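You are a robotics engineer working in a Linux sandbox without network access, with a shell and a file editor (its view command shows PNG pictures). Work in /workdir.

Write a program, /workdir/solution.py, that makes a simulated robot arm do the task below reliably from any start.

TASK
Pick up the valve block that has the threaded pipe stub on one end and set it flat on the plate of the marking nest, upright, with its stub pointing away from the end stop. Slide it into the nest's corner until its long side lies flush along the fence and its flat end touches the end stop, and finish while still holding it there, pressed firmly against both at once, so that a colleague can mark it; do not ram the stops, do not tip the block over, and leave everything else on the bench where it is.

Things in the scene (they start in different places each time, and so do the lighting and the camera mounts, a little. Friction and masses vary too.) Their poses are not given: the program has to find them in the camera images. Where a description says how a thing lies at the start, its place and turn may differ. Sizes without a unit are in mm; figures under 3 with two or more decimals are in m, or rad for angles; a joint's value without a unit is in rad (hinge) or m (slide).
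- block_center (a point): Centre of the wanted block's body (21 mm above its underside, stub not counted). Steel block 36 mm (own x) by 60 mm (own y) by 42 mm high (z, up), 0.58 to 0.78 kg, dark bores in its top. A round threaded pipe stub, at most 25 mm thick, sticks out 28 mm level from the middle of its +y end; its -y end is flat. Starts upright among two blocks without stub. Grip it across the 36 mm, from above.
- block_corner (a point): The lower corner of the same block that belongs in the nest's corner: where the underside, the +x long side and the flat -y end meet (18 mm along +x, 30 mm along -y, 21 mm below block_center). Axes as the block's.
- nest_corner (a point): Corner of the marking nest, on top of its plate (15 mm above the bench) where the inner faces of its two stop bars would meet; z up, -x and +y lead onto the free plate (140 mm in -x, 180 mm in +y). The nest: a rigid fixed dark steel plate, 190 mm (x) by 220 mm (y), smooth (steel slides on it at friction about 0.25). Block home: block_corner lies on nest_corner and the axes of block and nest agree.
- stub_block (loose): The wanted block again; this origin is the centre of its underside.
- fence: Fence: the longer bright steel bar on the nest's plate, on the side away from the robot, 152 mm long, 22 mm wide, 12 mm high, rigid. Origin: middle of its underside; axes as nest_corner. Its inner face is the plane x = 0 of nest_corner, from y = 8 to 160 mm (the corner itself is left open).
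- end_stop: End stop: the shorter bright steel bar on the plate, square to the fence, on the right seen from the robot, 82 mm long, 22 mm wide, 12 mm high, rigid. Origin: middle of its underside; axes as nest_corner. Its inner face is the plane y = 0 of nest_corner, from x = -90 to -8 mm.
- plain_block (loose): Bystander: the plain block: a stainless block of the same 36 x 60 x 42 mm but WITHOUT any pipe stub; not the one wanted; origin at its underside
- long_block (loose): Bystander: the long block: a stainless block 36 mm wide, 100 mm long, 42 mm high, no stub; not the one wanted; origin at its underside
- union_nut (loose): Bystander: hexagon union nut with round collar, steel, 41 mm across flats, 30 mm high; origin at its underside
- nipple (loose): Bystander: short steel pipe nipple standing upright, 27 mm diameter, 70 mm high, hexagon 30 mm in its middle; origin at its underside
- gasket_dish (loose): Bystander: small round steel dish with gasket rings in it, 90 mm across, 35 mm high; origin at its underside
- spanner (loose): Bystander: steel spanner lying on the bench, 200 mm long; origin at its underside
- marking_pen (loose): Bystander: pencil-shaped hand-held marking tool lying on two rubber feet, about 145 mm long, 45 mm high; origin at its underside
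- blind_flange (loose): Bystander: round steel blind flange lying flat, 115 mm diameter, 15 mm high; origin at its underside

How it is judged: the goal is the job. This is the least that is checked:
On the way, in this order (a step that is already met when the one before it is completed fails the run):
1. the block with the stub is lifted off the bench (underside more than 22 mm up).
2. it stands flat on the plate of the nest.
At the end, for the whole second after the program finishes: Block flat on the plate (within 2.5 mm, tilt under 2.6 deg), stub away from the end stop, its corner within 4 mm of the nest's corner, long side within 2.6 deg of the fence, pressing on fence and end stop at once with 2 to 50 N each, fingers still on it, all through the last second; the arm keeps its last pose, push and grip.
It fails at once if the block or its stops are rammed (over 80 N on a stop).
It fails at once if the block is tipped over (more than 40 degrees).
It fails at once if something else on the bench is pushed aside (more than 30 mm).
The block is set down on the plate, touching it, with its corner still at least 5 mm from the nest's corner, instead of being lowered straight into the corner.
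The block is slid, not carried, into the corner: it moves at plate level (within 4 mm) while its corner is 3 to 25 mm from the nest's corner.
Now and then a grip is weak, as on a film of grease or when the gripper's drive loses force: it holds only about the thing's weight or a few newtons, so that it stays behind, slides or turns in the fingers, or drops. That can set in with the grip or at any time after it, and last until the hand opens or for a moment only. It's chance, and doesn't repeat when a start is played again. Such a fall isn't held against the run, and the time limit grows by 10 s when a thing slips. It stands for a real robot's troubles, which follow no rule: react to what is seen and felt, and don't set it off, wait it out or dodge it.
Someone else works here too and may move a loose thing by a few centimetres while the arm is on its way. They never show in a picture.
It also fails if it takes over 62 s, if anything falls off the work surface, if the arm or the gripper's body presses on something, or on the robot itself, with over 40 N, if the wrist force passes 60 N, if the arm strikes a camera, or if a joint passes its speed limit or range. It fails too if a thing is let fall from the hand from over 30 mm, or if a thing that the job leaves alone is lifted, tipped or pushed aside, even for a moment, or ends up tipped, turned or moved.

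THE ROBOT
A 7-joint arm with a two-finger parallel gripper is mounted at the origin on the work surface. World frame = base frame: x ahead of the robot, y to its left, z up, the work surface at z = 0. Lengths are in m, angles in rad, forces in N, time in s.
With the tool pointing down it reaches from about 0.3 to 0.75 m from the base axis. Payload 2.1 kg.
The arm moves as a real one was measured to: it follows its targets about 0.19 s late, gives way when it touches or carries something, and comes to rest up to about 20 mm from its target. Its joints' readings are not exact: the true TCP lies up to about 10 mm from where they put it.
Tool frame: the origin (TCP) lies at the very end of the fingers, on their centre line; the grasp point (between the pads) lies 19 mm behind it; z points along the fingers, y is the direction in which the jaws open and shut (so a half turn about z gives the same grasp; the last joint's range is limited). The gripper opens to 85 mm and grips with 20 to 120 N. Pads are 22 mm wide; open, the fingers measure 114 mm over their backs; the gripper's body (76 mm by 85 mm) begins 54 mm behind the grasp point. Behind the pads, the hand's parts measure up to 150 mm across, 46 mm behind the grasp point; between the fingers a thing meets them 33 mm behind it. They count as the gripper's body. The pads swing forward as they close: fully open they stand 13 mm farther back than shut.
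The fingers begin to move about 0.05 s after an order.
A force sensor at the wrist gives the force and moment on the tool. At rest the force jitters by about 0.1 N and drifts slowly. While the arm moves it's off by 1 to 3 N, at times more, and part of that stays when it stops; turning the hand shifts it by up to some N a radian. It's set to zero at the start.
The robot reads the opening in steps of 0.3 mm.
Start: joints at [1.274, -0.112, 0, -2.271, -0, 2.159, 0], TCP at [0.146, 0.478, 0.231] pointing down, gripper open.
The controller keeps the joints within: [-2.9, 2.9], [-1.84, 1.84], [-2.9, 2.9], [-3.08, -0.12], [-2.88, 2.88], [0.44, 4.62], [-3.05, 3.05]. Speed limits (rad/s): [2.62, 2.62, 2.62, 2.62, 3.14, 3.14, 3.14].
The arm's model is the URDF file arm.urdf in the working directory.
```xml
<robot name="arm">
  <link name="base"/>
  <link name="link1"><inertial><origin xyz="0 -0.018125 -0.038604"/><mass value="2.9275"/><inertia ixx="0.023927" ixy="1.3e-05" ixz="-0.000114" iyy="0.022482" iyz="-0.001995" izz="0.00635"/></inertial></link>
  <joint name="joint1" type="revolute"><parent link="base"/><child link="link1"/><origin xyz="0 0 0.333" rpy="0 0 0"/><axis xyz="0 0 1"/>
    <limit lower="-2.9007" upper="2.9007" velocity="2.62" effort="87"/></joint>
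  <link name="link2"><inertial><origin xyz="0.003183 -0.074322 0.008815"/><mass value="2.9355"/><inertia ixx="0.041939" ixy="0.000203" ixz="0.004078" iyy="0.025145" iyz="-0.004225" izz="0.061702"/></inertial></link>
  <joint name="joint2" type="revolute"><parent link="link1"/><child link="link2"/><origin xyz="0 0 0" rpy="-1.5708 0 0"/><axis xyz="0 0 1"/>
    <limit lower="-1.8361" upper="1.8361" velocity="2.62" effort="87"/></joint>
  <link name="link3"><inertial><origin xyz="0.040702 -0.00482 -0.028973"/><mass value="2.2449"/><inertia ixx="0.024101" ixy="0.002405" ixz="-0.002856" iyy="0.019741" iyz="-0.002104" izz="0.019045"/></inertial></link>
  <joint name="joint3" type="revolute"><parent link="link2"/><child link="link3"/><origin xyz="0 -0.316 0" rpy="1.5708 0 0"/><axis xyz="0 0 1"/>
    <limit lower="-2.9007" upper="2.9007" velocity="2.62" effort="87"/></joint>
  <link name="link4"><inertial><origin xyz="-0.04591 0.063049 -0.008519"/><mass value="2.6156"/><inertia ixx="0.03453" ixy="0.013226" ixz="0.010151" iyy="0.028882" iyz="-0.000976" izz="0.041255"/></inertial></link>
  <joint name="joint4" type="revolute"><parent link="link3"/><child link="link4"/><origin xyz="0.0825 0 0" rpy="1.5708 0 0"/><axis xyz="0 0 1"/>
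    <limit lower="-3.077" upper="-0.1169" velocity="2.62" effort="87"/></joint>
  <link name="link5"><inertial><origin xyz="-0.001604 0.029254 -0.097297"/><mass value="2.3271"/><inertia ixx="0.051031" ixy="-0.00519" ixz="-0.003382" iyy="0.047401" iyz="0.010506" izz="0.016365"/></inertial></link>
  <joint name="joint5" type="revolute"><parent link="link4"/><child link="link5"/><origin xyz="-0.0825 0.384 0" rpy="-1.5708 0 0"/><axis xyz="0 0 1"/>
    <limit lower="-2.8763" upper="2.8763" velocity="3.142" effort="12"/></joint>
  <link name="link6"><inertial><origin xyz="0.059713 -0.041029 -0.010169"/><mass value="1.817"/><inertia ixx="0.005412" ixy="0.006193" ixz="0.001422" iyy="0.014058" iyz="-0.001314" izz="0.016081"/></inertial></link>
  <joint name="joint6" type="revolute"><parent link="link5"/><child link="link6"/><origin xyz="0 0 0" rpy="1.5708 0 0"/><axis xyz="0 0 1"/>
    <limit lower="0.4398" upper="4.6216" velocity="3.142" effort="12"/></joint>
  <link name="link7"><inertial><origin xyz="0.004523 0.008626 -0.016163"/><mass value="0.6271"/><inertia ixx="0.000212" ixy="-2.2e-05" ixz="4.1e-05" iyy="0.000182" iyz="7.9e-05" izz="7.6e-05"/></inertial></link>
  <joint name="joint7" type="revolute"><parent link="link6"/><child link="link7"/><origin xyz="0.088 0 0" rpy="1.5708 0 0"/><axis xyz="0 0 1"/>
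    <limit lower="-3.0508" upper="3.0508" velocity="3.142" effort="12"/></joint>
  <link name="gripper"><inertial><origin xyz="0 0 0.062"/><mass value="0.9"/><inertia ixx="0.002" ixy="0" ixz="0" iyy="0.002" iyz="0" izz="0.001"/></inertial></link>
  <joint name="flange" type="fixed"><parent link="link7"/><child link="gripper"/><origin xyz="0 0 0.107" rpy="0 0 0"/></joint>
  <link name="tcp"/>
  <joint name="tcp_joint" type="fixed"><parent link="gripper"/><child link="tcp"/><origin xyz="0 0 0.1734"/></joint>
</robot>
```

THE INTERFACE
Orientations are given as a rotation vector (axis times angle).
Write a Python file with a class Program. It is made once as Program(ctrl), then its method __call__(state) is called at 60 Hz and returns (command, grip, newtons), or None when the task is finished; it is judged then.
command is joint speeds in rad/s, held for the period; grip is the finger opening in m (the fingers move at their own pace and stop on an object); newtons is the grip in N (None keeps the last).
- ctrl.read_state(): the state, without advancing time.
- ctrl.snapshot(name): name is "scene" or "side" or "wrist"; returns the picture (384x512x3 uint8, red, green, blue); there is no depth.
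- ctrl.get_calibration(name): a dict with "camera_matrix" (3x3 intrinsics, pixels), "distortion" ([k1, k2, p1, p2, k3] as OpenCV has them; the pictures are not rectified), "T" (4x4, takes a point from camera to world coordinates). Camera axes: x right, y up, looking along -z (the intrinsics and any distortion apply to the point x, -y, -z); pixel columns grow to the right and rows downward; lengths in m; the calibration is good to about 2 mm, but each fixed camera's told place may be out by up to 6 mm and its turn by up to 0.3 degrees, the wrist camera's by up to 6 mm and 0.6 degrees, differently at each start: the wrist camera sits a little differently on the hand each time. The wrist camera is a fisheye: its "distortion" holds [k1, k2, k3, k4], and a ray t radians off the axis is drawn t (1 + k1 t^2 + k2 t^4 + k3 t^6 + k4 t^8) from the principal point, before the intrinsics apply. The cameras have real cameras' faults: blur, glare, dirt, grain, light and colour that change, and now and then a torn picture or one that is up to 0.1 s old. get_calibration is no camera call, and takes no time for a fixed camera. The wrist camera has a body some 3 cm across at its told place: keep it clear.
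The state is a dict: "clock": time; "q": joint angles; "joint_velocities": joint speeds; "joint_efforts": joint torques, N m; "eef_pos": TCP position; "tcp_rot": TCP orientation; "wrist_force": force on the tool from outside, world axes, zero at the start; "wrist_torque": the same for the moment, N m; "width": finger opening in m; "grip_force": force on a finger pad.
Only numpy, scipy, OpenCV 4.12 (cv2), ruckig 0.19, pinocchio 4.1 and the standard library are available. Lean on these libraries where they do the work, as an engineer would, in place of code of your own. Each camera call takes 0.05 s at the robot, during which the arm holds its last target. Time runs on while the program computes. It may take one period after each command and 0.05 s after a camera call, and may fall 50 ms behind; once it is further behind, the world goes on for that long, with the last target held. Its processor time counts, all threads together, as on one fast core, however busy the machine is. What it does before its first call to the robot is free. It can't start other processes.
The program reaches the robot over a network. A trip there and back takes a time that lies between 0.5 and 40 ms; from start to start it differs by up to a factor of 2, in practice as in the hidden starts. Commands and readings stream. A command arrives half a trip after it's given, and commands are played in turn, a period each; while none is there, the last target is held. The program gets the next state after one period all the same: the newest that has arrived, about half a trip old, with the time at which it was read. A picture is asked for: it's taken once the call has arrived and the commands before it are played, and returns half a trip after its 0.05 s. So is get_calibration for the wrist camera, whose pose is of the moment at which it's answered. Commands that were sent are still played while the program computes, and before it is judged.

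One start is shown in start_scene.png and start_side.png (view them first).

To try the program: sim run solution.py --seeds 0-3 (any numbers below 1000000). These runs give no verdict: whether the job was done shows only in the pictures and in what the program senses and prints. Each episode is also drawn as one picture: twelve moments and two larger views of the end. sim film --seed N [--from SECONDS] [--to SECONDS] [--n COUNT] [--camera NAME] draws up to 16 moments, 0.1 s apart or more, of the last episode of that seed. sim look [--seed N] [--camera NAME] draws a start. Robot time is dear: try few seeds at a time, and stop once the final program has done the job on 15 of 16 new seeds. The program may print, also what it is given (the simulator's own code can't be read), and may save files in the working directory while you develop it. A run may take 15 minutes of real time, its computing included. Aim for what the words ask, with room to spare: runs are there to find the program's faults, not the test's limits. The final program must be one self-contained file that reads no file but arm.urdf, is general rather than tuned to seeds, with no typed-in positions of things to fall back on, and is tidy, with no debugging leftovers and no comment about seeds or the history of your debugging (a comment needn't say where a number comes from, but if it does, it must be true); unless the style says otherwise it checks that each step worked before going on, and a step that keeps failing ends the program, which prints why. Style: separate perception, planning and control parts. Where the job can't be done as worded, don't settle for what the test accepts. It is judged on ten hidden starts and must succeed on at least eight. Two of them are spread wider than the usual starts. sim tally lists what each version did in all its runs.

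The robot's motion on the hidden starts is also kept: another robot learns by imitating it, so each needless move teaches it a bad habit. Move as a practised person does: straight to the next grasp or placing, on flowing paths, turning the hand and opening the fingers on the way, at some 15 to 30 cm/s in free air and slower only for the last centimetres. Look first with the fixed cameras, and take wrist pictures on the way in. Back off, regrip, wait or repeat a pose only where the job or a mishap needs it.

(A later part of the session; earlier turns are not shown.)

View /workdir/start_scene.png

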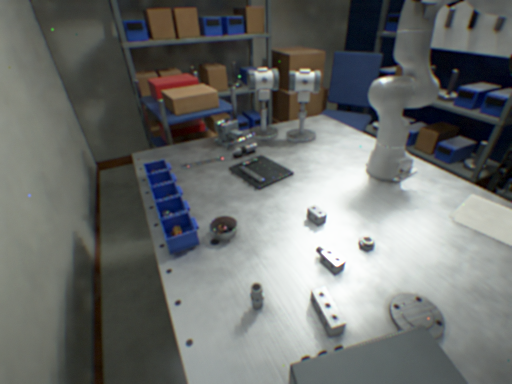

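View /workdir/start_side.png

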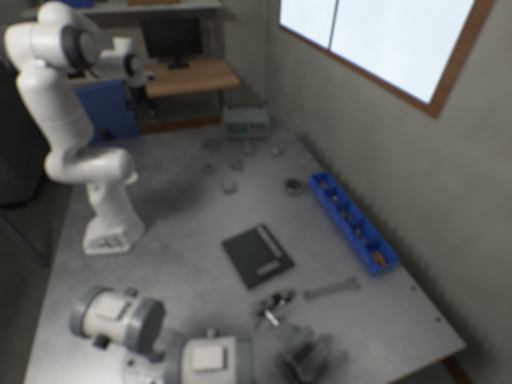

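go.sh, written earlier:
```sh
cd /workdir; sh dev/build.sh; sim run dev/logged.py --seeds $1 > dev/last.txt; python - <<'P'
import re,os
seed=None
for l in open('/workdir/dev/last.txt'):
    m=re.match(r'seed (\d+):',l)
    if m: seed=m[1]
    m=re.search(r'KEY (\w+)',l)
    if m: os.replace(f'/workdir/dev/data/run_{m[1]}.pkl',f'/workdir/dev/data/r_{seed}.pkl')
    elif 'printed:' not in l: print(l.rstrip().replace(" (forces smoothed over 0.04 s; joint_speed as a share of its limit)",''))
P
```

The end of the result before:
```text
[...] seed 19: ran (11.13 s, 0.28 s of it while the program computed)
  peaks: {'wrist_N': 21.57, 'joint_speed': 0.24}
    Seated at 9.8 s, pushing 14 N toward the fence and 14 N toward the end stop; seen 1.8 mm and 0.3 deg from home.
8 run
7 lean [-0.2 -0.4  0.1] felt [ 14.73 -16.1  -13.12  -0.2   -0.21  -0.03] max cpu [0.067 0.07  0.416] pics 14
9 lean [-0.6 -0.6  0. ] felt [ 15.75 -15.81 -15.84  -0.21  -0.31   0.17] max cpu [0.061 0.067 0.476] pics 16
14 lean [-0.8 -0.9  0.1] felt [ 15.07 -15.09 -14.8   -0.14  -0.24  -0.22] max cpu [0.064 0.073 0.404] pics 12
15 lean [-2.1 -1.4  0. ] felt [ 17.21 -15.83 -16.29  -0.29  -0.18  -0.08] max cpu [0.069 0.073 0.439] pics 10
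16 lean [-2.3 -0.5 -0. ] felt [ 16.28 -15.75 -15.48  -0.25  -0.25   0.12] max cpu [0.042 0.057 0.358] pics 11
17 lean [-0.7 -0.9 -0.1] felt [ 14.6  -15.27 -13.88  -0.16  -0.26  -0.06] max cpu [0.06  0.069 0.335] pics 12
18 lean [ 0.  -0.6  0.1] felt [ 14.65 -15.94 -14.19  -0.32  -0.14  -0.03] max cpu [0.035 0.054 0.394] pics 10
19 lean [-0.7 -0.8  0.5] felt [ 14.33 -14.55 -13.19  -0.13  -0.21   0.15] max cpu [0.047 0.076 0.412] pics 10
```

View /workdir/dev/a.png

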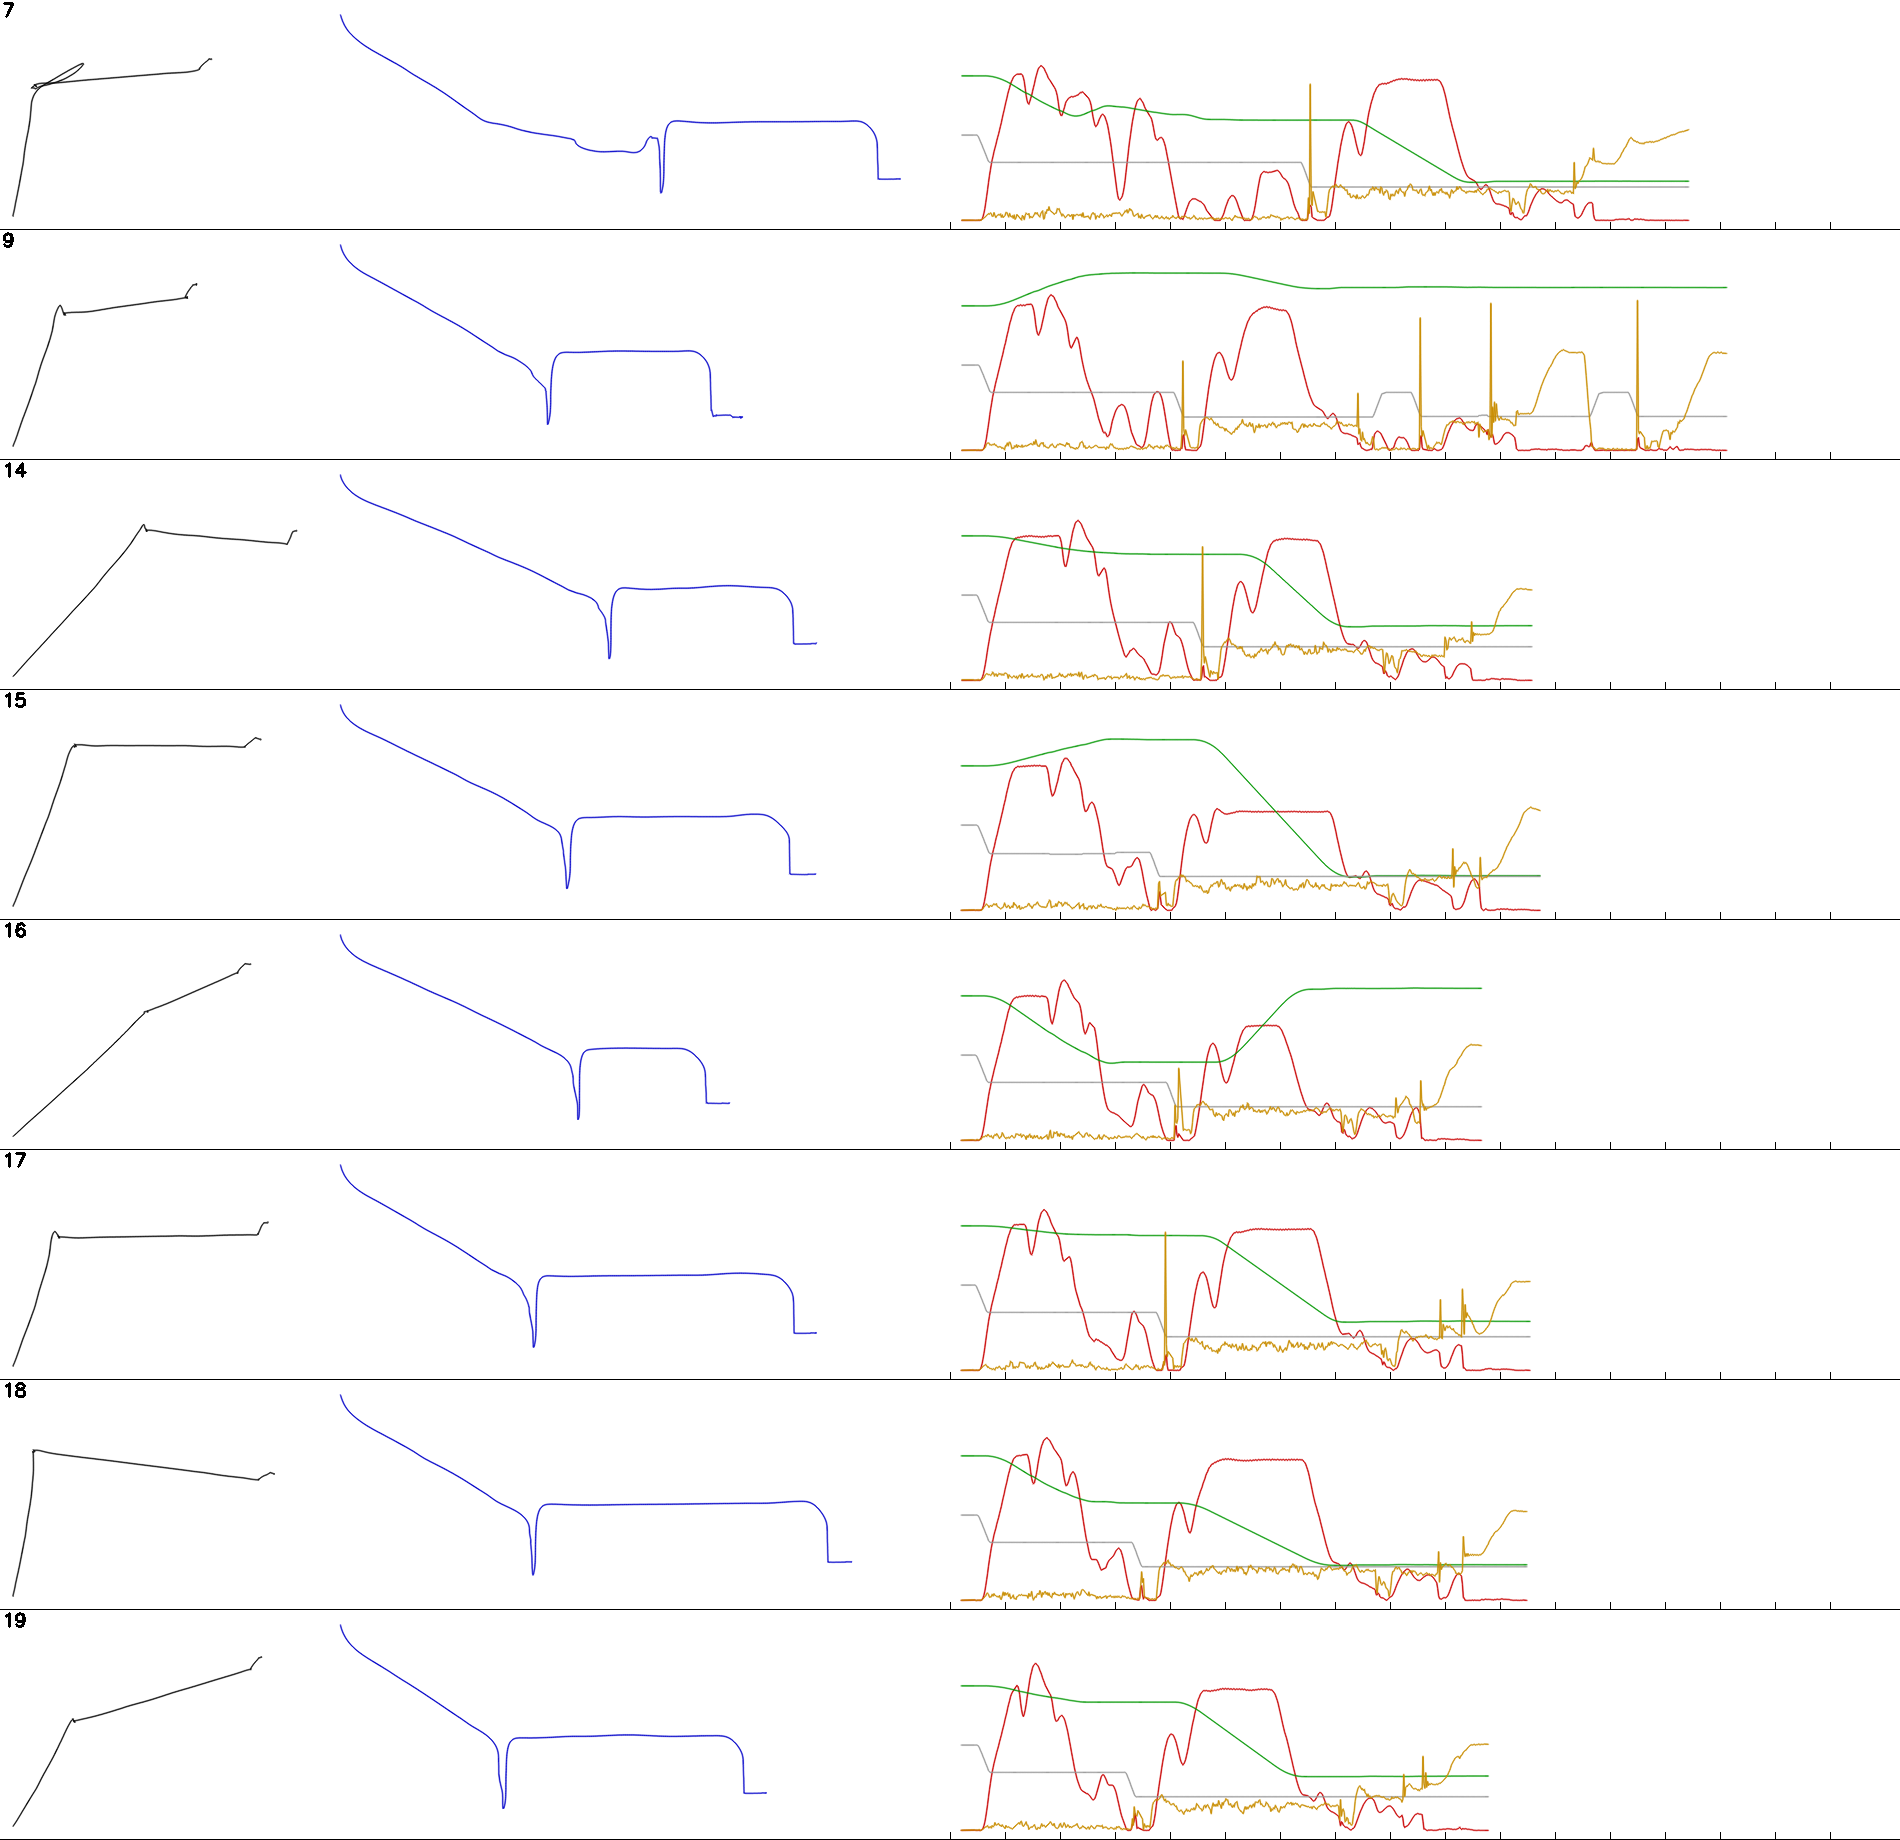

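```bash
cd /workdir && wc -l solution.py && cat solution.py | head -700
```

```bash
cd /workdir && sim tally; ls dev dev/data; cat dev/go.sh dev/logged.py dev/pl.py
```

```text
1345 solution.py
"""Seat the valve block with the pipe stub in the marking nest's corner and hold it there.

Perception finds the nest by its edges, the blocks by their bores and the stub by its texture.
Planning gives grasps and flowing paths. Control follows them with the soft arm and presses by
force. The job at the end of the file strings these together and checks every step.
"""
from collections import deque
from dataclasses import dataclass
from itertools import takewhile

import cv2
import numpy as np
import pinocchio as pin
from ruckig import InputParameter, Ruckig, Synchronization, Trajectory
from scipy.interpolate import CubicHermiteSpline
from scipy.optimize import least_squares

DT = 1 / 60

# Sizes of the things, in m.
BLOCK_WIDTH, BLOCK_LENGTH, BLOCK_HEIGHT = 0.036, 0.060, 0.042
LONG_BLOCK_LENGTH = 0.100
STUB_LENGTH, STUB_RADIUS = 0.028, 0.0105
BORE_PITCH, BORE_RADIUS = 0.030, 0.0063
PLATE_HEIGHT, BAR_HEIGHT = 0.015, 0.012
PLATE = (-0.145, 0.045, -0.040, 0.180)      # x from, x to, y from, y to, about the nest's corner
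FENCE = (0.0, 0.022, 0.008, 0.160)
END_STOP = (-0.090, -0.008, -0.022, 0.0)
FULLY_OPEN, FINGER_THICKNESS, PAD_WIDTH = 0.085, 0.0145, 0.022
WORKSPACE = np.array([0.53, 0.0]), (0.3, 0.58)       # middle and half size of the bench in reach


class Mishap(Exception):
    """A step went wrong in a way that gripping afresh can mend."""


class Failure(Exception):
    """The job cannot be done."""


def wrap(angle):
    return (angle + np.pi) % (2 * np.pi) - np.pi


def turn(yaw):
    """Rotation about the vertical."""
    c, s = np.cos(yaw), np.sin(yaw)
    return np.array([[c, -s, 0.0], [s, c, 0.0], [0.0, 0.0, 1.0]])


def place(pose, points):
    """World coordinates of points given in the frame of a level pose (x, y, z, yaw)."""
    return np.asarray(points) @ turn(pose[3]).T + pose[:3]


def relative(pose, points):
    """Coordinates of world points in the frame of a level pose (x, y, z, yaw)."""
    return (np.asarray(points) - pose[:3]) @ turn(pose[3])


# ----------------------------------------------------------------------------------------------
# Perception
# ----------------------------------------------------------------------------------------------

class View:
    """One picture, as log brightness, with the lens and the pose it was taken from."""

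    WHITE = np.log(250 + 20.0) + 0.1

    def __init__(self, picture, calibration, pose=None):
        grey = cv2.cvtColor(picture, cv2.COLOR_RGB2GRAY).astype(np.float32)
        # Near white the scale is stretched, to keep what little detail glare leaves.
        red, green, blue = cv2.split(picture)
        headroom = 255 - np.minimum(np.minimum(red, green), blue).astype(np.float32)
        self.image = np.log(grey + 20.0) + 0.2 * np.exp(-headroom / 10)
        self.matrix = np.asarray(calibration["camera_matrix"])
        self.distortion = np.asarray(calibration["distortion"])
        self.pose = np.array(calibration["T"] if pose is None else pose)
        self.oldest_pose = self.pose        # the pose, should the picture be as stale as can be
        self.tool = None                    # for a wrist view, the hand's pose
        self.hidden = np.zeros(grey.shape, np.uint8)

    @property
    def eye(self):
        return self.pose[:3, 3]

    def project(self, points):
        local = (points - self.eye) @ self.pose[:3, :3]
        x, y, z = local[..., 0], -local[..., 1], -local[..., 2]
        k, radius = self.distortion, np.hypot(x, y) + 1e-12
        if len(k) == 4:
            angle = np.arctan2(radius, z)
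            t2 = angle * angle
            scale = angle * (1 + t2 * (k[0] + t2 * (k[1] + t2 * (k[2] + t2 * k[3])))) / radius
            u, v = x * scale, y * scale
        else:
            x, y = x / np.maximum(z, 1e-3), y / np.maximum(z, 1e-3)
            r2 = x * x + y * y
            scale = np.polyval([k[4], k[1], k[0], 1.0], np.minimum(r2, 4.0))
            u = x * scale + 2 * k[2] * x * y + k[3] * (r2 + 2 * x * x)
            v = y * scale + 2 * k[3] * x * y + k[2] * (r2 + 2 * y * y)
        return np.stack([u, v], -1) * np.diag(self.matrix)[:2] + self.matrix[:2, 2]

    def sample(self, pixels, method=cv2.INTER_LINEAR):
        """Brightness at a 2-D array of pixels, and whether the bench can be seen there."""
        pixels = np.asarray(pixels, np.float32)
        values = cv2.remap(self.image, pixels, None, method, borderMode=cv2.BORDER_REPLICATE)
        hidden = cv2.remap(self.hidden, pixels, None, cv2.INTER_NEAREST, borderValue=1)
        return values, hidden == 0

    def onto_level(self, points, z):
        """Where the sight lines through the points meet the level z."""
        rays = points - self.eye
        return self.eye + rays * ((z - self.eye[2]) / rays[..., 2:])

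    def shows(self, points):
        return bool(self.sample(self.project(points)[None])[1].all())

    def dazzled(self, points):
        """Whether glare has turned the picture white at most of the points."""
        return np.median(self.sample(self.project(points)[None])[0]) > self.WHITE

    def undo_delay(self, pose, expected):
        """Take out of a pose seen here what a stale picture would explain of its surprise."""
        motion = self.oldest_pose @ np.linalg.inv(self.pose)
        eye, ray = self.oldest_pose[:3, 3], motion[:3, :3] @ (pose[:3] - self.eye)
        shift = np.r_[eye + ray * (pose[2] - eye[2]) / ray[2] - pose[:3], np.arctan2(motion[1, 0], motion[0, 0])]
        weighted = shift * [1, 1, 0, 0.01]
        return pose + shift * np.clip(weighted @ (expected - pose) / (weighted @ shift + 0.008 ** 2), 0, 1)

    def footprint(self, point):
        """Length on the bench that one pixel covers at the point, in its coarsest direction."""
        steps = self.project(point + 1e-3 * np.eye(3)[:2]) - self.project(point)
        return 1e-3 / np.linalg.svd(steps, compute_uv=False)[-1]

    def clarity(self, point):
        return min(1.0, 0.003 / self.footprint(point))


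class Plan:
    """A view redrawn as seen from straight above, on a level grid about a pose."""

    COARSE = 4

    def __init__(self, view, pose, half_size, step):
        self.pose, self.step = np.asarray(pose, float), step
        cells = np.ceil(np.asarray(half_size) / (step * self.COARSE)).astype(int) * 2
        self.middle = (cells * self.COARSE - 1) / 2
        x, y = np.meshgrid(*[(np.arange(n) - (n - 1) / 2) * step * self.COARSE for n in cells + 2])
        pixels = view.project(place(self.pose, np.dstack([x, y, np.zeros_like(x)])))
        pixels = cv2.resize(pixels.astype(np.float32), None, fx=self.COARSE, fy=self.COARSE)
        inner = slice(self.COARSE, -self.COARSE)
        self.image, self.seen = view.sample(pixels[inner, inner], cv2.INTER_CUBIC)

    def world(self, cells):
        xy = (np.asarray(cells, float) - self.middle) * self.step
        return place(self.pose, np.concatenate([xy, np.zeros_like(xy[..., :1])], -1))

    def cells(self, points):
        return relative(self.pose, points)[..., :2] / self.step + self.middle


def box_corners(extent, bottom, top):
    return np.array([(x, y, z) for z in (bottom, top) for x in extent[:2] for y in extent[2:]])


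def within(extent, points, margin=0.0):
    xy = points[..., :2]
    return np.all((xy > np.array(extent[::2]) - margin) & (xy < np.array(extent[1::2]) + margin), -1)


def hull_mask(shape, pixels, margin=0):
    mask = np.zeros(shape, np.uint8)
    hull = cv2.convexHull(np.round(pixels * 16).astype(np.int32))
    cv2.fillConvexPoly(mask, hull, 1, shift=4)
    if margin:
        cv2.polylines(mask, [hull], True, 1, thickness=int(2 * margin), shift=4)
    return mask


def edge_samples(start, end, brighter, spacing):
    """Rows of (point, direction of the edge, direction toward its brighter side)."""
    start, end = np.asarray(start, float), np.asarray(end, float)
    length = np.linalg.norm(end - start)
    count = max(2, int(length / spacing))
    shares = (np.arange(count) + 0.5) / count
    return [(start + s * (end - start), (end - start) / length, brighter) for s in shares]


def find_edges(view, points, ahead, brighter, reach):
    """For each model point, the strongest dark-to-bright step within `reach` pixels across it.

    `ahead` and `brighter` hold points a little along each edge and a little to its brighter side.
    Returns the pixels found, the edge normals, and a weight for each (0 where none was found).
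    """
    pixels = view.project(points)
    tangent = view.project(ahead) - pixels
    tangent /= np.linalg.norm(tangent, axis=1, keepdims=True)
    normal = tangent[:, ::-1] * [1, -1]
    normal *= np.sign(np.sum(normal * (view.project(brighter) - pixels), 1))[:, None]
    offsets = np.arange(-reach - 1.25, reach + 1.3, 0.25)
    lines = pixels[:, None] + offsets[:, None] * normal[:, None]
    strips = [view.sample(lines + side * tangent[:, None]) for side in (-1, 0, 1)]
    profile = np.exp(np.mean([values for values, _ in strips], 0))
    slope = (profile[:, 8:] - profile[:, :-8]) / profile.max(1, keepdims=True)
    slope = cv2.GaussianBlur(slope, (7, 1), 1.5)
    peak = slope.argmax(1)
    inside = (peak > 0) & (peak < slope.shape[1] - 1) & strips[1][1].all(1)
    weight = inside * np.clip((slope.max(1) - 0.03) / 0.12, 0, 1)
    return pixels + offsets[4:-4][peak, None] * normal, normal, weight


def fit_outline(views, outlines, move, spread, reaches):
    """Fit the parameters of `move(parameters, points)` so that outlines lie on picture edges.

    The parameters start at zero and are expected within `spread`. Returns them, and the number
    of outline points that were found where the fit puts them.
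    """
    def misfit(parameters, found):
        return np.concatenate([
            weight * np.sum((view.project(move(parameters, outline[:, 0])) - pixels) * normal, 1)
            for view, outline, (pixels, normal, weight) in zip(views, outlines, found)])

    parameters = np.zeros(len(spread))
    for reach in reaches:
        found = [find_edges(view, *(move(parameters, outline[:, 0] + step)
                                    for step in (0, 1e-3 * outline[:, 1], 1e-3 * outline[:, 2])), reach)
                 for view, outline in zip(views, outlines)]
        softness = reach / 4
        parameters = least_squares(
            lambda p: np.r_[softness * np.arctan(misfit(p, found) / softness), p / spread],
            parameters, x_scale=spread, max_nfev=5).x
    weights = np.concatenate([weight for _, _, weight in found])
    return parameters, int(np.sum((weights > 0.3) & (abs(misfit(parameters, found)) < weights)))


def calibrate_mount(view):
    """Correct the wrist camera's place on the hand from the outline of the fully open pads.

    The view's pose is the told one, in the tool frame. Returns None if the pads are not found.
    """
    half, tip, rows = PAD_WIDTH / 2, -0.0143, []
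    for side in (1, -1):
        face, back = side * 0.0427, side * 0.0439
        rows += edge_samples((half, face, -0.017), (half, face, -0.042), (1, 0, 0), 0.003)
        rows += edge_samples((-half, back, -0.020), (-half, back, -0.047), (-1, 0, 0), 0.003)
        rows += edge_samples((-0.007, face, tip), (0.008, face, tip), (0, 0, 1), 0.003)
        rows += edge_samples((-0.009, face, tip), (-0.009, back, tip), (-1, 0, 0), 0.003)
    shift, found = fit_outline([view], [np.array(rows)], lambda p, points: points + p,
                               np.full(3, 0.004), (6, 4, 2, 2))
    if found < 0.6 * len(rows) or np.linalg.norm(shift) > 0.012:
        return None
    mount = view.pose.copy()
    mount[:3, 3] -= shift
    return mount


def search_nest(views):
    """Rough pose of the nest's corner: a dark plate with two bright bars, anywhere in reach."""
    step, half = 0.008, 21
    plans = [Plan(view, (0.5, 0.0, PLATE_HEIGHT, 0.0), (0.42, 0.66), step) for view in views]
    middle = np.array([np.mean(PLATE[:2]), np.mean(PLATE[2:]), 0.0])
    x, y = np.meshgrid(*[np.arange(-half, half + 1) * step] * 2)
    best_score, best_pose = 0.0, None
    for yaw in np.radians(np.arange(-56, 57, 7)):
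        local = np.dstack([x, y, np.zeros_like(x)]) @ turn(yaw) + middle
        dark = within(PLATE, local) & ~within(FENCE, local) & ~within(END_STOP, local)
        bright = within(PLATE, local, 0.024) & ~dark
        template = (bright / bright.sum() - dark / dark.sum()).astype(np.float32)
        area = (bright | dark).astype(np.float32)
        area /= area.sum()
        scores = []
        for plan in plans:
            contrast, mean, square = (cv2.filter2D(image, -1, kernel) for image, kernel in (
                (plan.image, template), (plan.image, area), (plan.image ** 2, area)))
            scores.append(plan.seen * contrast / np.sqrt(np.maximum(square - mean ** 2, 0) + 0.01))
        _, score, _, cell = cv2.minMaxLoc(np.mean(scores, 0))
        if score > best_score:
            best_score, best_pose = score, np.r_[plans[0].world(cell) - turn(yaw) @ middle, yaw]
    return best_pose if best_score > 0.6 else None


def nest_outline(eye):
    """Edges of the plate and of the bars as seen from `eye`, all in the nest's frame."""
    rows = []
    for extent, bottom, top, outward in ((PLATE, -PLATE_HEIGHT, 0.0, 1), (FENCE, 0.0, BAR_HEIGHT, -1),
                                         (END_STOP, 0.0, BAR_HEIGHT, -1)):
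        corners = box_corners(extent, bottom, top)[[4, 6, 7, 5]]
        for start, end in zip(corners, np.roll(corners, -1, 0)):
            normal = np.cross(end - start, (0, 0, 1)) / np.linalg.norm(end - start)
            # The plate's sides are as dark as its top; the bars' sides mirror the dark plate.
            side_in_view = extent is PLATE and normal @ (eye - start) > 0
            drop = np.array([0.0, 0.0, bottom - top if side_in_view else 0.0])
            rows += edge_samples(start + drop, end + drop, outward * normal,
                                 0.014 if extent is PLATE else 0.007)
    return np.array(rows)


def refine_nest(views, nest, spread, reaches):
    """Fit the nest's pose to the edges in the views. Returns None if too few edges agree."""
    def move(change, points):
        return place(nest + change, points)

    outlines = [nest_outline(relative(nest, view.eye)) for view in views]
    change, found = fit_outline(views, outlines, move, np.asarray(spread), reaches)
    return nest + change if found >= 30 else None


def body_corners(long=False):
    """Corners of a block's body, about the middle of its top."""
    x, y = BLOCK_WIDTH / 2, (LONG_BLOCK_LENGTH if long else BLOCK_LENGTH) / 2
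    return box_corners((-x, x, -y, y), -BLOCK_HEIGHT, 0)


def bore_row(long=False):
    """Middles of a block's top bores, about the middle of its top."""
    return np.outer([-1, 0, 1] if long else [-0.5, 0.5], [0, BORE_PITCH, 0])


RIM = 0.05
BODY, BORES = body_corners(), bore_row()
STUB = np.array([(STUB_RADIUS * np.cos(a), BLOCK_LENGTH / 2 + y, STUB_RADIUS * np.sin(a) - BLOCK_HEIGHT / 2)
                 for y in (0, STUB_LENGTH) for a in np.arange(12) * np.pi / 6])
< truncated lines 325-392 >
...ormal) * normal, 2)) for shift in (-1.5, 0, 1.5)], 0)
    along = abs(np.sum(read(slopes, at) * tangent, 2))
    edges = np.sum(length * (crossing - along) / (crossing + along + 0.008), 1) / length.sum(1)

    strength = top / (abs(top) + 0.08)
    return (0.5 * (strength.mean(1) + strength.min(1)) + 1.5 * edges
            + 0.4 * side_in_view * (np.mean(side / (abs(side) + 0.06), 1) - 0.3))


def find_blocks(view, middle, half_size, step=0.0015):
    """Blocks whose tops lie at the level of `middle`, found by their rows of dark bores."""
    plan = Plan(view, np.r_[middle, 0.0], half_size, step)
    contrast = bore_contrast(plan)
    size = 2 * int(0.006 / step) + 1
    y, x = np.nonzero((contrast == cv2.dilate(contrast, np.ones((size, size)))) & (contrast > 0.025))
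    order = np.argsort(-contrast[y, x])[:150]
    bores = plan.world(np.c_[x, y][order])
    spots = cv2.dilate(np.maximum(contrast, 0), cv2.getStructuringElement(cv2.MORPH_ELLIPSE, (5, 5)))
    smooth = cv2.GaussianBlur(plan.image, None, 0.0015 / step)
    slopes = np.dstack(np.gradient(smooth)[::-1]) * (0.001 / step)

    gaps = np.linalg.norm(bores[:, None] - bores, axis=2)
    candidates = []
    for long in (False, True):
        first, second = np.nonzero(np.triu(abs(gaps - BORE_PITCH * (1 + long)) < 0.005))
        if len(first):
            middles = (bores[first] + bores[second]) / 2
            axes = (bores[second] - bores[first]) / gaps[first, second][:, None]
            scores = block_score(view, plan, spots, slopes, middles, axes, long)
            candidates += [Sighting(np.r_[m, np.arctan2(-a[0], a[1])], long, s)
                           for m, a, s in zip(middles, axes, scores) if s > 0.55]

    # From close by, true round bores count for more than edges, which glare can wipe out.
    candidates.sort(key=lambda block: np.linalg.norm(block.pose[:3] - middle) - 0.1 * block.score)
    for block in [block for block in candidates if view.footprint(block.pose[:3]) < 0.002][:10]:
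        found = list(takewhile(lambda bore: bore is not None,
                               (find_bore(view, centre) for centre in place(block.pose, bore_row(block.long)))))
        if len(found) == 2 + block.long:
            block.score, block.height = block.score + 0.3, middle_of_bores(view, found)[2]

    kept, taken = [], np.zeros(contrast.shape, np.uint8)
    for block in sorted(candidates, key=lambda block: -block.score - 0.12 * block.long):
        if not read(taken, plan.cells(block.pose[None, None, :3])).any():
            kept.append(block)
            corners = view.onto_level(place(block.pose, body_corners(block.long)), middle[2])
            taken |= hull_mask(taken.shape, plan.cells(corners), 0.012 / step)
    # At the rim of the search a long block may have been cut short.
    return [block for block in kept if np.all(abs(block.pose[:2] - middle[:2]) < np.array(half_size) - RIM)]


def stub_evidence(view, pose):
    """Evidence for a stub on the +y end: a round tube's shading against the plain bench."""
    level = pose[2] - BLOCK_HEIGHT / 2
    middle = place(pose, (0, (BLOCK_LENGTH + STUB_LENGTH) / 2, -BLOCK_HEIGHT / 2))
    plan = Plan(view, np.r_[middle, pose[3]], (0.04, 0.04), 0.001)

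    def mask(points, margin=0):
        return hull_mask(plan.image.shape, plan.cells(view.onto_level(place(pose, points), level)), margin)

    footprint = 1000 * view.footprint(middle)
    blur = int(round(np.clip(0.9 * footprint, 2, 4)))
    covered = mask(BODY, blur)
    stub = mask(STUB, 1) & ~covered
    if relative(pose, view.eye)[1] > BLOCK_LENGTH / 2:
        stub |= mask(STUB, 1) & cv2.erode(mask(BODY[1::2]), np.ones((2 * blur + 1,) * 2))
    stub = (stub > 0) & plan.seen
    around = (mask(STUB, blur + 11) & ~mask(STUB, blur + 1) & ~covered > 0) & plan.seen
    if stub.sum() < 60 or around.sum() < 60:
        return 0.0
    shading = abs(cv2.GaussianBlur(plan.image, None, 0.8, sigmaY=2) - cv2.GaussianBlur(plan.image, None, 3, sigmaY=2))
    ratio = np.log((np.median(shading[stub]) + 0.0005) / (shading[around].mean() + 0.03))
    return np.clip(0.8 * (ratio + 1.15), -1, 1) * min(1.0, stub.sum() / 600) * 2 / max(footprint, 2)


def find_bore(view, centre):
    """Middle of the top bore that is expected at `centre`, on the same level. None if it isn't there."""
    angles = np.arange(16) * np.pi / 8
    outward = np.c_[np.cos(angles), np.sin(angles), 0 * angles]
    along, radius = np.cross((0, 0, 1), outward), BORE_RADIUS
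    changes = np.stack(np.broadcast_arrays(0.0, [1.0, 0, 0], [0, 1.0, 0], outward))
    for reach in (3, 2):
        rim = centre + radius * outward
        pixels, normal, weight = find_edges(view, rim, rim + 1e-3 * along, rim + 1e-3 * outward, reach)
        # Glare shrinks a bore, so its radius is fitted along with its place.
        drawn = view.project(rim + 1e-3 * changes)
        slopes = np.sum((drawn[1:] - drawn[0]) * normal, 2).T / 1e-3
        offsets, trust = np.sum((pixels - drawn[0]) * normal, 1), weight
        for _ in range(3):
            change = np.linalg.lstsq(trust[:, None] * slopes, trust * offsets, rcond=None)[0]
            misfit = abs(slopes @ change - offsets)
            trust = weight / (1 + (misfit / 0.6) ** 2)
        centre, radius = centre + np.r_[change[:2], 0], radius + change[2]
        if not 0.5 < radius / BORE_RADIUS < 1.25:
            return None
    return centre if np.sum((weight > 0.4) & (misfit < 0.55)) >= 13 else None


def middle_of_bores(view, bores):
    """Middle of a row of bores found on some level, moved to the level that their spacing gives."""
    scale = BORE_PITCH * (len(bores) - 1) / np.linalg.norm(bores[-1] - bores[0])
    return view.eye + (np.mean(bores, 0) - view.eye) * scale


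def search_bore(view, centre):
    """Like `find_bore`, for a bore that may be up to 12 mm from `centre`."""
    plan = Plan(view, np.r_[centre, 0.0], (0.028, 0.028), 0.001)
    near = np.zeros(plan.image.shape, np.uint8)
    cv2.circle(near, tuple(int(cell) for cell in plan.middle), 12, 1, cv2.FILLED)
    return find_bore(view, plan.world(cv2.minMaxLoc(bore_contrast(plan), near)[3]))


def glare_hides(view, centre):
    """Whether the top around a bore's place is white, so that the bore may not show."""
    return view.dazzled(centre + 0.009 * np.array([(1, 1, 0), (1, -1, 0), (-1, 1, 0), (-1, -1, 0), (0, 0, 0)]))


def refine_block(view, pose):
    """Pose of a block's top from its bores, and how many of them were seen.

    Two bores give the whole pose, height included. One can only shift it. The pose is None if a
    bore is missing for which glare is no excuse.
    """
    expected = place(pose, BORES)
    found = [search_bore(view, centre) for centre in expected]
    shifts = [bore - centre for bore, centre in zip(found, expected) if bore is not None]
    if len(shifts) == 2:
        axis = found[1] - found[0]
        if abs(np.linalg.norm(axis) - BORE_PITCH) > 0.005:
            return None, 0
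        return np.r_[middle_of_bores(view, found), pose[3] + wrap(np.arctan2(-axis[0], axis[1]) - pose[3])], 2
    shift = shifts[0] if shifts else np.zeros(3)
    if all(glare_hides(view, centre + shift) for bore, centre in zip(found, expected) if bore is None):
        return pose + np.r_[shift, 0], len(shifts)
    return None, 0


def slippage(view, pose, pixels):
    """How many pixels the bores of the held block, thought to be at `pose`, are from `pixels`."""
    expected = place(pose, BORES)
    found = [find_bore(view, centre) for centre in expected]
    shifts = [np.linalg.norm(view.project(bore) - pixel) for bore, pixel in zip(found, pixels) if bore is not None]
    return max(shifts, default=0.0 if any(glare_hides(view, centre) for centre in expected) else np.inf)


class Block:
    """What all the pictures so far say about one block."""

    def __init__(self, pose):
        self.pose = pose.copy()
        self.support = {False: 0.0, True: 0.0}      # for being a short block, and a long one
        self.stub = np.zeros(2)                     # for a stub on the +y end, and on the -y end

    @property
    def shortness(self):
        """Two bores of a long block can pass for a short one, so long sightings count for more."""
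        return self.support[False] - 1.5 * self.support[True]

    @property
    def long(self):
        return self.shortness < 0

    @property
    def merit(self):
        """How likely this is the wanted block."""
        return self.stub[0] + 2 * min(self.shortness, 0.5)

    def aligned(self, pose):
        """The same pose, or its half turn, whichever is nearer to this block's."""
        return np.r_[pose[:3], self.pose[3] + wrap(2 * (pose[3] - self.pose[3])) / 2]

    def distance(self, view, sighting):
        offset = view.undo_delay(self.aligned(sighting.pose), self.pose) - self.pose
        return np.linalg.norm(offset[:2]) + 0.03 * abs(offset[3])

    def add(self, view, sighting, gain):
        pose = self.aligned(sighting.pose)
        self.support[sighting.long] += view.clarity(pose[:3]) * max(sighting.score - 0.9, 0.0)
        if not sighting.long:
            trust = min(1.0, self.support[False] / 0.2)
            evidence = [stub_evidence(view, pose + [0, 0, 0, half_turn]) for half_turn in (0, np.pi)]
            self.stub = np.clip(self.stub + trust * np.array(evidence), -2, 2)
        self.pose += gain * (view.undo_delay(pose, self.pose) - self.pose)
        self.pose[2] = pose[2]
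        if self.stub[1] > self.stub[0]:
            self.stub = self.stub[::-1].copy()
            self.pose[3] = wrap(self.pose[3] + np.pi)

    def doubt(self, share):
        self.support = {long: (1 - share) * support for long, support in self.support.items()}
        self.stub *= 1 - share


class Scene:
    """The nest and the blocks, as the cameras have shown them."""

    def __init__(self):
        self.nest = None
        self.blocks = []
        self.heights = []       # of block tops, by the arm's own reckoning

    def wanted(self):
        return max(self.blocks, key=lambda block: block.merit, default=None)

    def surely_wanted(self, block):
        """Whether the block's +y end looks clearly more like the stub than any other block end."""
        rivals = [other.stub[0] for other in self.blocks if other is not block and other.shortness > 0.5]
        return not block.long and block.stub[0] > max(max(rivals, default=-0.3), block.stub[1]) + 0.8

    def find_nest(self, views):
        rough = search_nest(views)
        if rough is not None:
            self.nest = refine_nest(views, rough, (0.02, 0.02, 0.0005, 0.1), (5, 3, 2))

    def safe_top_height(self):
        """Height of block tops on the bench from earlier pictures, erring high so as to grip high."""
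        return np.percentile(self.heights, 80) + 0.002 if self.heights else BLOCK_HEIGHT + 0.006

    def ground(self, point):
        """Height of the bench, or of the nest's plate, under a point."""
        return self.nest[2] - (0.0 if within(PLATE, relative(self.nest, point)) else PLATE_HEIGHT)

    def update_blocks(self, view, middle, half_size, gain):
        """Take in the blocks that a view shows about `middle`. Returns those that were seen."""
        seen = []
        for sighting in find_blocks(view, middle, half_size):
            sure = sighting.score > 0.95
            near = [(b.distance(view, sighting), b) for b in self.blocks if b not in seen]
            distance, block = min(near, key=lambda pair: pair[0], default=(np.inf, None))
            if distance > (0.06 if sure else 0.02):
                if not sure:
                    continue
                block = Block(sighting.pose)
                self.blocks.append(block)
            block.add(view, sighting, gain if sure else 0.3 * gain)
            if sighting.height is not None:
                self.heights.append(sighting.height)
            seen.append(block)
        for block in self.blocks:
            searched = np.all(abs(block.pose[:2] - middle[:2]) < np.array(half_size) - RIM - 0.03)
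            bores = place(block.pose, BORES)
            if block not in seen and searched and view.shows(np.vstack([bores, place(block.pose, BODY[4:])])) \
                    and not any(glare_hides(view, bore) for bore in bores):
                block.doubt(0.6 * view.clarity(block.pose[:3]) ** 2)
        return seen


class Cameras:
    """Takes pictures and gives each the pose that the camera had at the time."""

    EXPOSURE_AGE, EXTRA_AGE = 0.05, 0.1

    def __init__(self, ctrl, arm):
        self.ctrl, self.arm = ctrl, arm
        self.lens = self.mount = None

    def snapshot(self, name):
        picture = self.ctrl.snapshot(name)
        self.arm.update(self.ctrl.read_state())
        return picture

    def fixed(self, name):
        return View(self.snapshot(name), self.ctrl.get_calibration(name))

    def calibrate_wrist(self):
        """With the arm at rest and the hand open: find the camera's place. Returns the view."""
        self.lens = self.ctrl.get_calibration("wrist")
        picture = self.snapshot("wrist")
        told = np.linalg.inv(self.arm.tool_at(self.arm.now)) @ self.lens["T"]
        self.mount = calibrate_mount(View(picture, self.lens, told))
        if self.mount is None:
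            print("The finger pads cannot be made out; going by the wrist camera's told place.")
            self.mount = told
        return self.posed(picture)

    def wrist(self):
        return self.posed(self.snapshot("wrist"))

    def posed(self, picture):
        view = View(picture, self.lens, self.mount)
        view.hidden = hand_mask(view, self.arm.opening)
        taken = self.arm.now - self.EXPOSURE_AGE
        view.tool = self.arm.tool_at(taken)
        view.pose = view.tool @ self.mount
        view.oldest_pose = self.arm.tool_at(taken - self.EXTRA_AGE) @ self.mount
        return view


# ----------------------------------------------------------------------------------------------
# Planning
# ----------------------------------------------------------------------------------------------
# A hand pose is (x, y, z, yaw) of the TCP, pointing down, with the tool's x axis along the yaw.

GRIP_POINT = np.array([0.0, 0.003, 0.019 - BLOCK_HEIGHT])   # about the block's top: above its centre
                                                            # of mass, the fingertips clear of the bars
HOME = np.array([-BLOCK_WIDTH / 2, BLOCK_LENGTH / 2, BLOCK_HEIGHT])     # the top, about the nest's corner
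SET_DOWN = HOME + [-0.022, 0.028, 0.0]
SET_DOWN_RANGE = HOME + [-0.040, 0.023, 0.0], HOME + [-0.015, 0.045, 0.0]
CARRY_LIFT = 0.080          # clears the tallest loose thing
USUAL_OPENING, LEAST_OPENING = 0.058, 0.045
WRIST_TURN_LIMIT = 2.85


def block_in_nest(nest, spot):
    return np.r_[place(nest, spot), nest[3]]


def hand_for(block, grip):
    """Hand pose that holds a block at `block`, given the hand's pose in the block's frame."""
    return np.r_[place(block, grip[:3]), block[3] + grip[3]]
```

```text
version 1, dev/cap.py: 2 runs, on seeds 0-1; peak wrist force 0 N, highest fall 0 mm, largest shift of a thing to be left alone 0 mm
version 2, dev/cap.py: 18 runs, on seeds 2-19; peak wrist force 0 N, highest fall 0 mm, largest shift of a thing to be left alone 0 mm
version 3, dev/tour.py: 3 runs, on seeds 4-6; peak wrist force 2 N, highest fall 0 mm, largest shift of a thing to be left alone 0 mm
version 4, dev/logged.py: 5 runs, on seeds 0-4; peak wrist force 29 N, highest fall 0 mm, largest shift of a thing to be left alone 0 mm
version 5, dev/rock.py: 2 runs, on seeds 1-2; peak wrist force 12 N, highest fall 0 mm, largest shift of a thing to be left alone 0 mm
version 6, dev/logged.py: 19 runs, on seeds 1,5-19; peak wrist force 26 N, highest fall 0 mm, largest shift of a thing to be left alone 0 mm
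The program as it stands hasn't run.
dev:
a.png
audit.py
b.png
build.sh
c.png
cap.py
d.png
data
data.py
ed.py
feat.py
first.py
fit.py
fit2.py
go.sh
go_rock.sh
labels.py
last.txt
logged.py
osim.py
p_block.py
p_ctrl.py
p_head.py
p_job.py
p_nest.py
p_plan.py
p_scene.py
p_view.py
paths.py
pics.py
pl.py
replay.py
rock.py
t_fing.py
t_nest.py
top_scene.png
top_side.png
tour.py
track.py
util.py
v.py

dev/data:
r_0.pkl
r_1.pkl
r_10.pkl
r_11.pkl
r_12.pkl
r_13.pkl
r_14.pkl
r_15.pkl
r_16.pkl
r_17.pkl
r_18.pkl
r_19.pkl
r_2.pkl
r_3.pkl
r_4.pkl
r_5.pkl
r_6.pkl
r_7.pkl
r_8.pkl
r_9.pkl
rock_1.pkl
rock_2.pkl
start_0.pkl
start_1.pkl
start_10.pkl
start_11.pkl
start_12.pkl
start_13.pkl
start_14.pkl
start_15.pkl
start_16.pkl
start_17.pkl
start_18.pkl
start_19.pkl
start_2.pkl
start_3.pkl
start_4.pkl
start_5.pkl
start_6.pkl
start_7.pkl
start_8.pkl
start_9.pkl
stubs.pkl
t_4.pkl
t_5.pkl
t_6.pkl
cd /workdir; sh dev/build.sh; sim run dev/logged.py --seeds $1 > dev/last.txt; python - <<'P'
import re,os
seed=None
for l in open('/workdir/dev/last.txt'):
    m=re.match(r'seed (\d+):',l)
    if m: seed=m[1]
    m=re.search(r'KEY (\w+)',l)
    if m: os.replace(f'/workdir/dev/data/run_{m[1]}.pkl',f'/workdir/dev/data/r_{seed}.pkl')
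    elif 'printed:' not in l: print(l.rstrip().replace(" (forces smoothed over 0.04 s; joint_speed as a share of its limit)",''))
P
import sys, types, pickle, time, hashlib
S=types.ModuleType('sol'); sys.modules['sol']=S; exec(compile(open('/workdir/solution.py').read(),'solution.py','exec'),S.__dict__)
import numpy as np
class Tap:
    def __init__(s,c): s.c=c; s.pics=[]; s.cal={}
    def read_state(s): return s.c.read_state()
    def get_calibration(s,n): s.cal[n]=s.c.get_calibration(n); return s.cal[n]
    def snapshot(s,n):
        im=s.c.snapshot(n); s.pics.append(dict(name=n,im=im,st=s.c.read_state(),phase=s.phase())); return im
class Program(S.Program):
    def __init__(s,ctrl):
        s.tap=Tap(ctrl); s.tap.phase=lambda:sys._getframe(2).f_back.f_back.f_code.co_name; super().__init__(s.tap); s.log=[]
    def phase(s):
        g=s.steps
        while getattr(g,'gi_yieldfrom',None) is not None and g.gi_yieldfrom.__name__!='wait_until': g=g.gi_yieldfrom
        return g.__name__
    def __call__(s,st):
        n=len(s.tap.pics); t0=time.process_time()
        try: r=super().__call__(st)
        except Exception:
            import traceback; traceback.print_exc(file=sys.stdout); r=None
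        a=s.arm; cpu=time.process_time()-t0
        if len(s.tap.pics)>n:
            s.tap.pics[-1].update(blocks=[(b.pose.copy(),dict(b.support),b.stub.copy(),b is s.block) for b in s.scene.blocks],nest=None if s.scene.nest is None else s.scene.nest.copy(),cpu=cpu,grip=s.grip,slipped=getattr(s,'slipped',None))
        s.log.append(dict(a.states[-1],ref=a.path.at(a.now),hand=a.hand,trim=a.trim.copy(),lean=a.lean.copy(),load=a.load.copy(),qt=a.target.copy(),cmd=np.zeros(7) if r is None else r[0],phase=s.phase(),felt=np.zeros(6) if a.seat is None else np.r_[a.seat.felt(a)],cpu=cpu))
        if r is None:
            key=hashlib.md5(s.tap.cal['scene']['T'].round(4).tobytes()).hexdigest()[:6]; print('KEY',key)
            pickle.dump(dict(log=s.log,pics=s.tap.pics,cal=s.tap.cal,mount=s.cameras.mount),open(f'/workdir/dev/data/run_{key}.pkl','wb'))
        return r
import sys
from util import *
np.set_printoptions(precision=1,suppress=True,linewidth=200)
d=pickle.load(open(f'/workdir/dev/data/r_{sys.argv[1]}.pkl','rb')); L=d['log']
if len(sys.argv)>2: L=[l for l in L if float(sys.argv[2])<=l['clock']<=float(sys.argv[3])]
g=lambda k:np.array([l[k] for l in L]); t=g('clock')
from scipy.spatial.transform import Rotation as Ro
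ref=np.array([np.interp(t-.09,t,c) for c in g('ref')[:,0].T]).T; h=g('hand')
tilt=np.degrees(Ro.from_rotvec(g('tcp_rot')).as_matrix()[:,:2,2])
v=np.gradient(h,t+np.arange(len(t))*1e-9,axis=0)
plot('a',t,[('pos err mm',np.clip(1e3*(h-ref)[:,:3],-15,15)),('tilt x,y, yaw err deg',np.c_[tilt[:,1],-tilt[:,0],np.degrees(h-ref)[:,3],np.degrees(g('lean'))]),('v, yawrate/10',v*[1,1,1,.1]),('z mm, width mm',np.c_[np.minimum(h[:,2],.12),g('width')]*1e3),('F',g('wrist_force')),('felt M',g('felt')[:,3:]),('felt F',g('felt')[:,:3]),('gripF',g('grip_force')),('cmd',g('cmd'))],H=170)
ph=g('phase'); print([(str(ph[i]),round(float(t[i]),2)) for i in range(len(t)) if i==0 or ph[i]!=ph[i-1]])
U=np.array([1e3,1e3,1e3,57.3])
for p in d['pics']:
    if 'blocks' in p:
        print('%.2f'%p['st']['clock'],p['phase'],'cpu %.3f'%p['cpu'],'nest',p['nest']*U,'grip',None if p['grip'] is None else p['grip']*U,'slip',p['slipped'])
        for b in p['blocks']:
            if b[3] or p['phase'] in('survey','reach','calibrate_wrist'): print('     ','*' if b[3] else ' ',b[0]*U,'%.2f %.2f'%(b[1][False],b[1][True]),'stub %.2f %.2f'%tuple(b[2]))
print('cpu median',np.median(g('cpu')))
```

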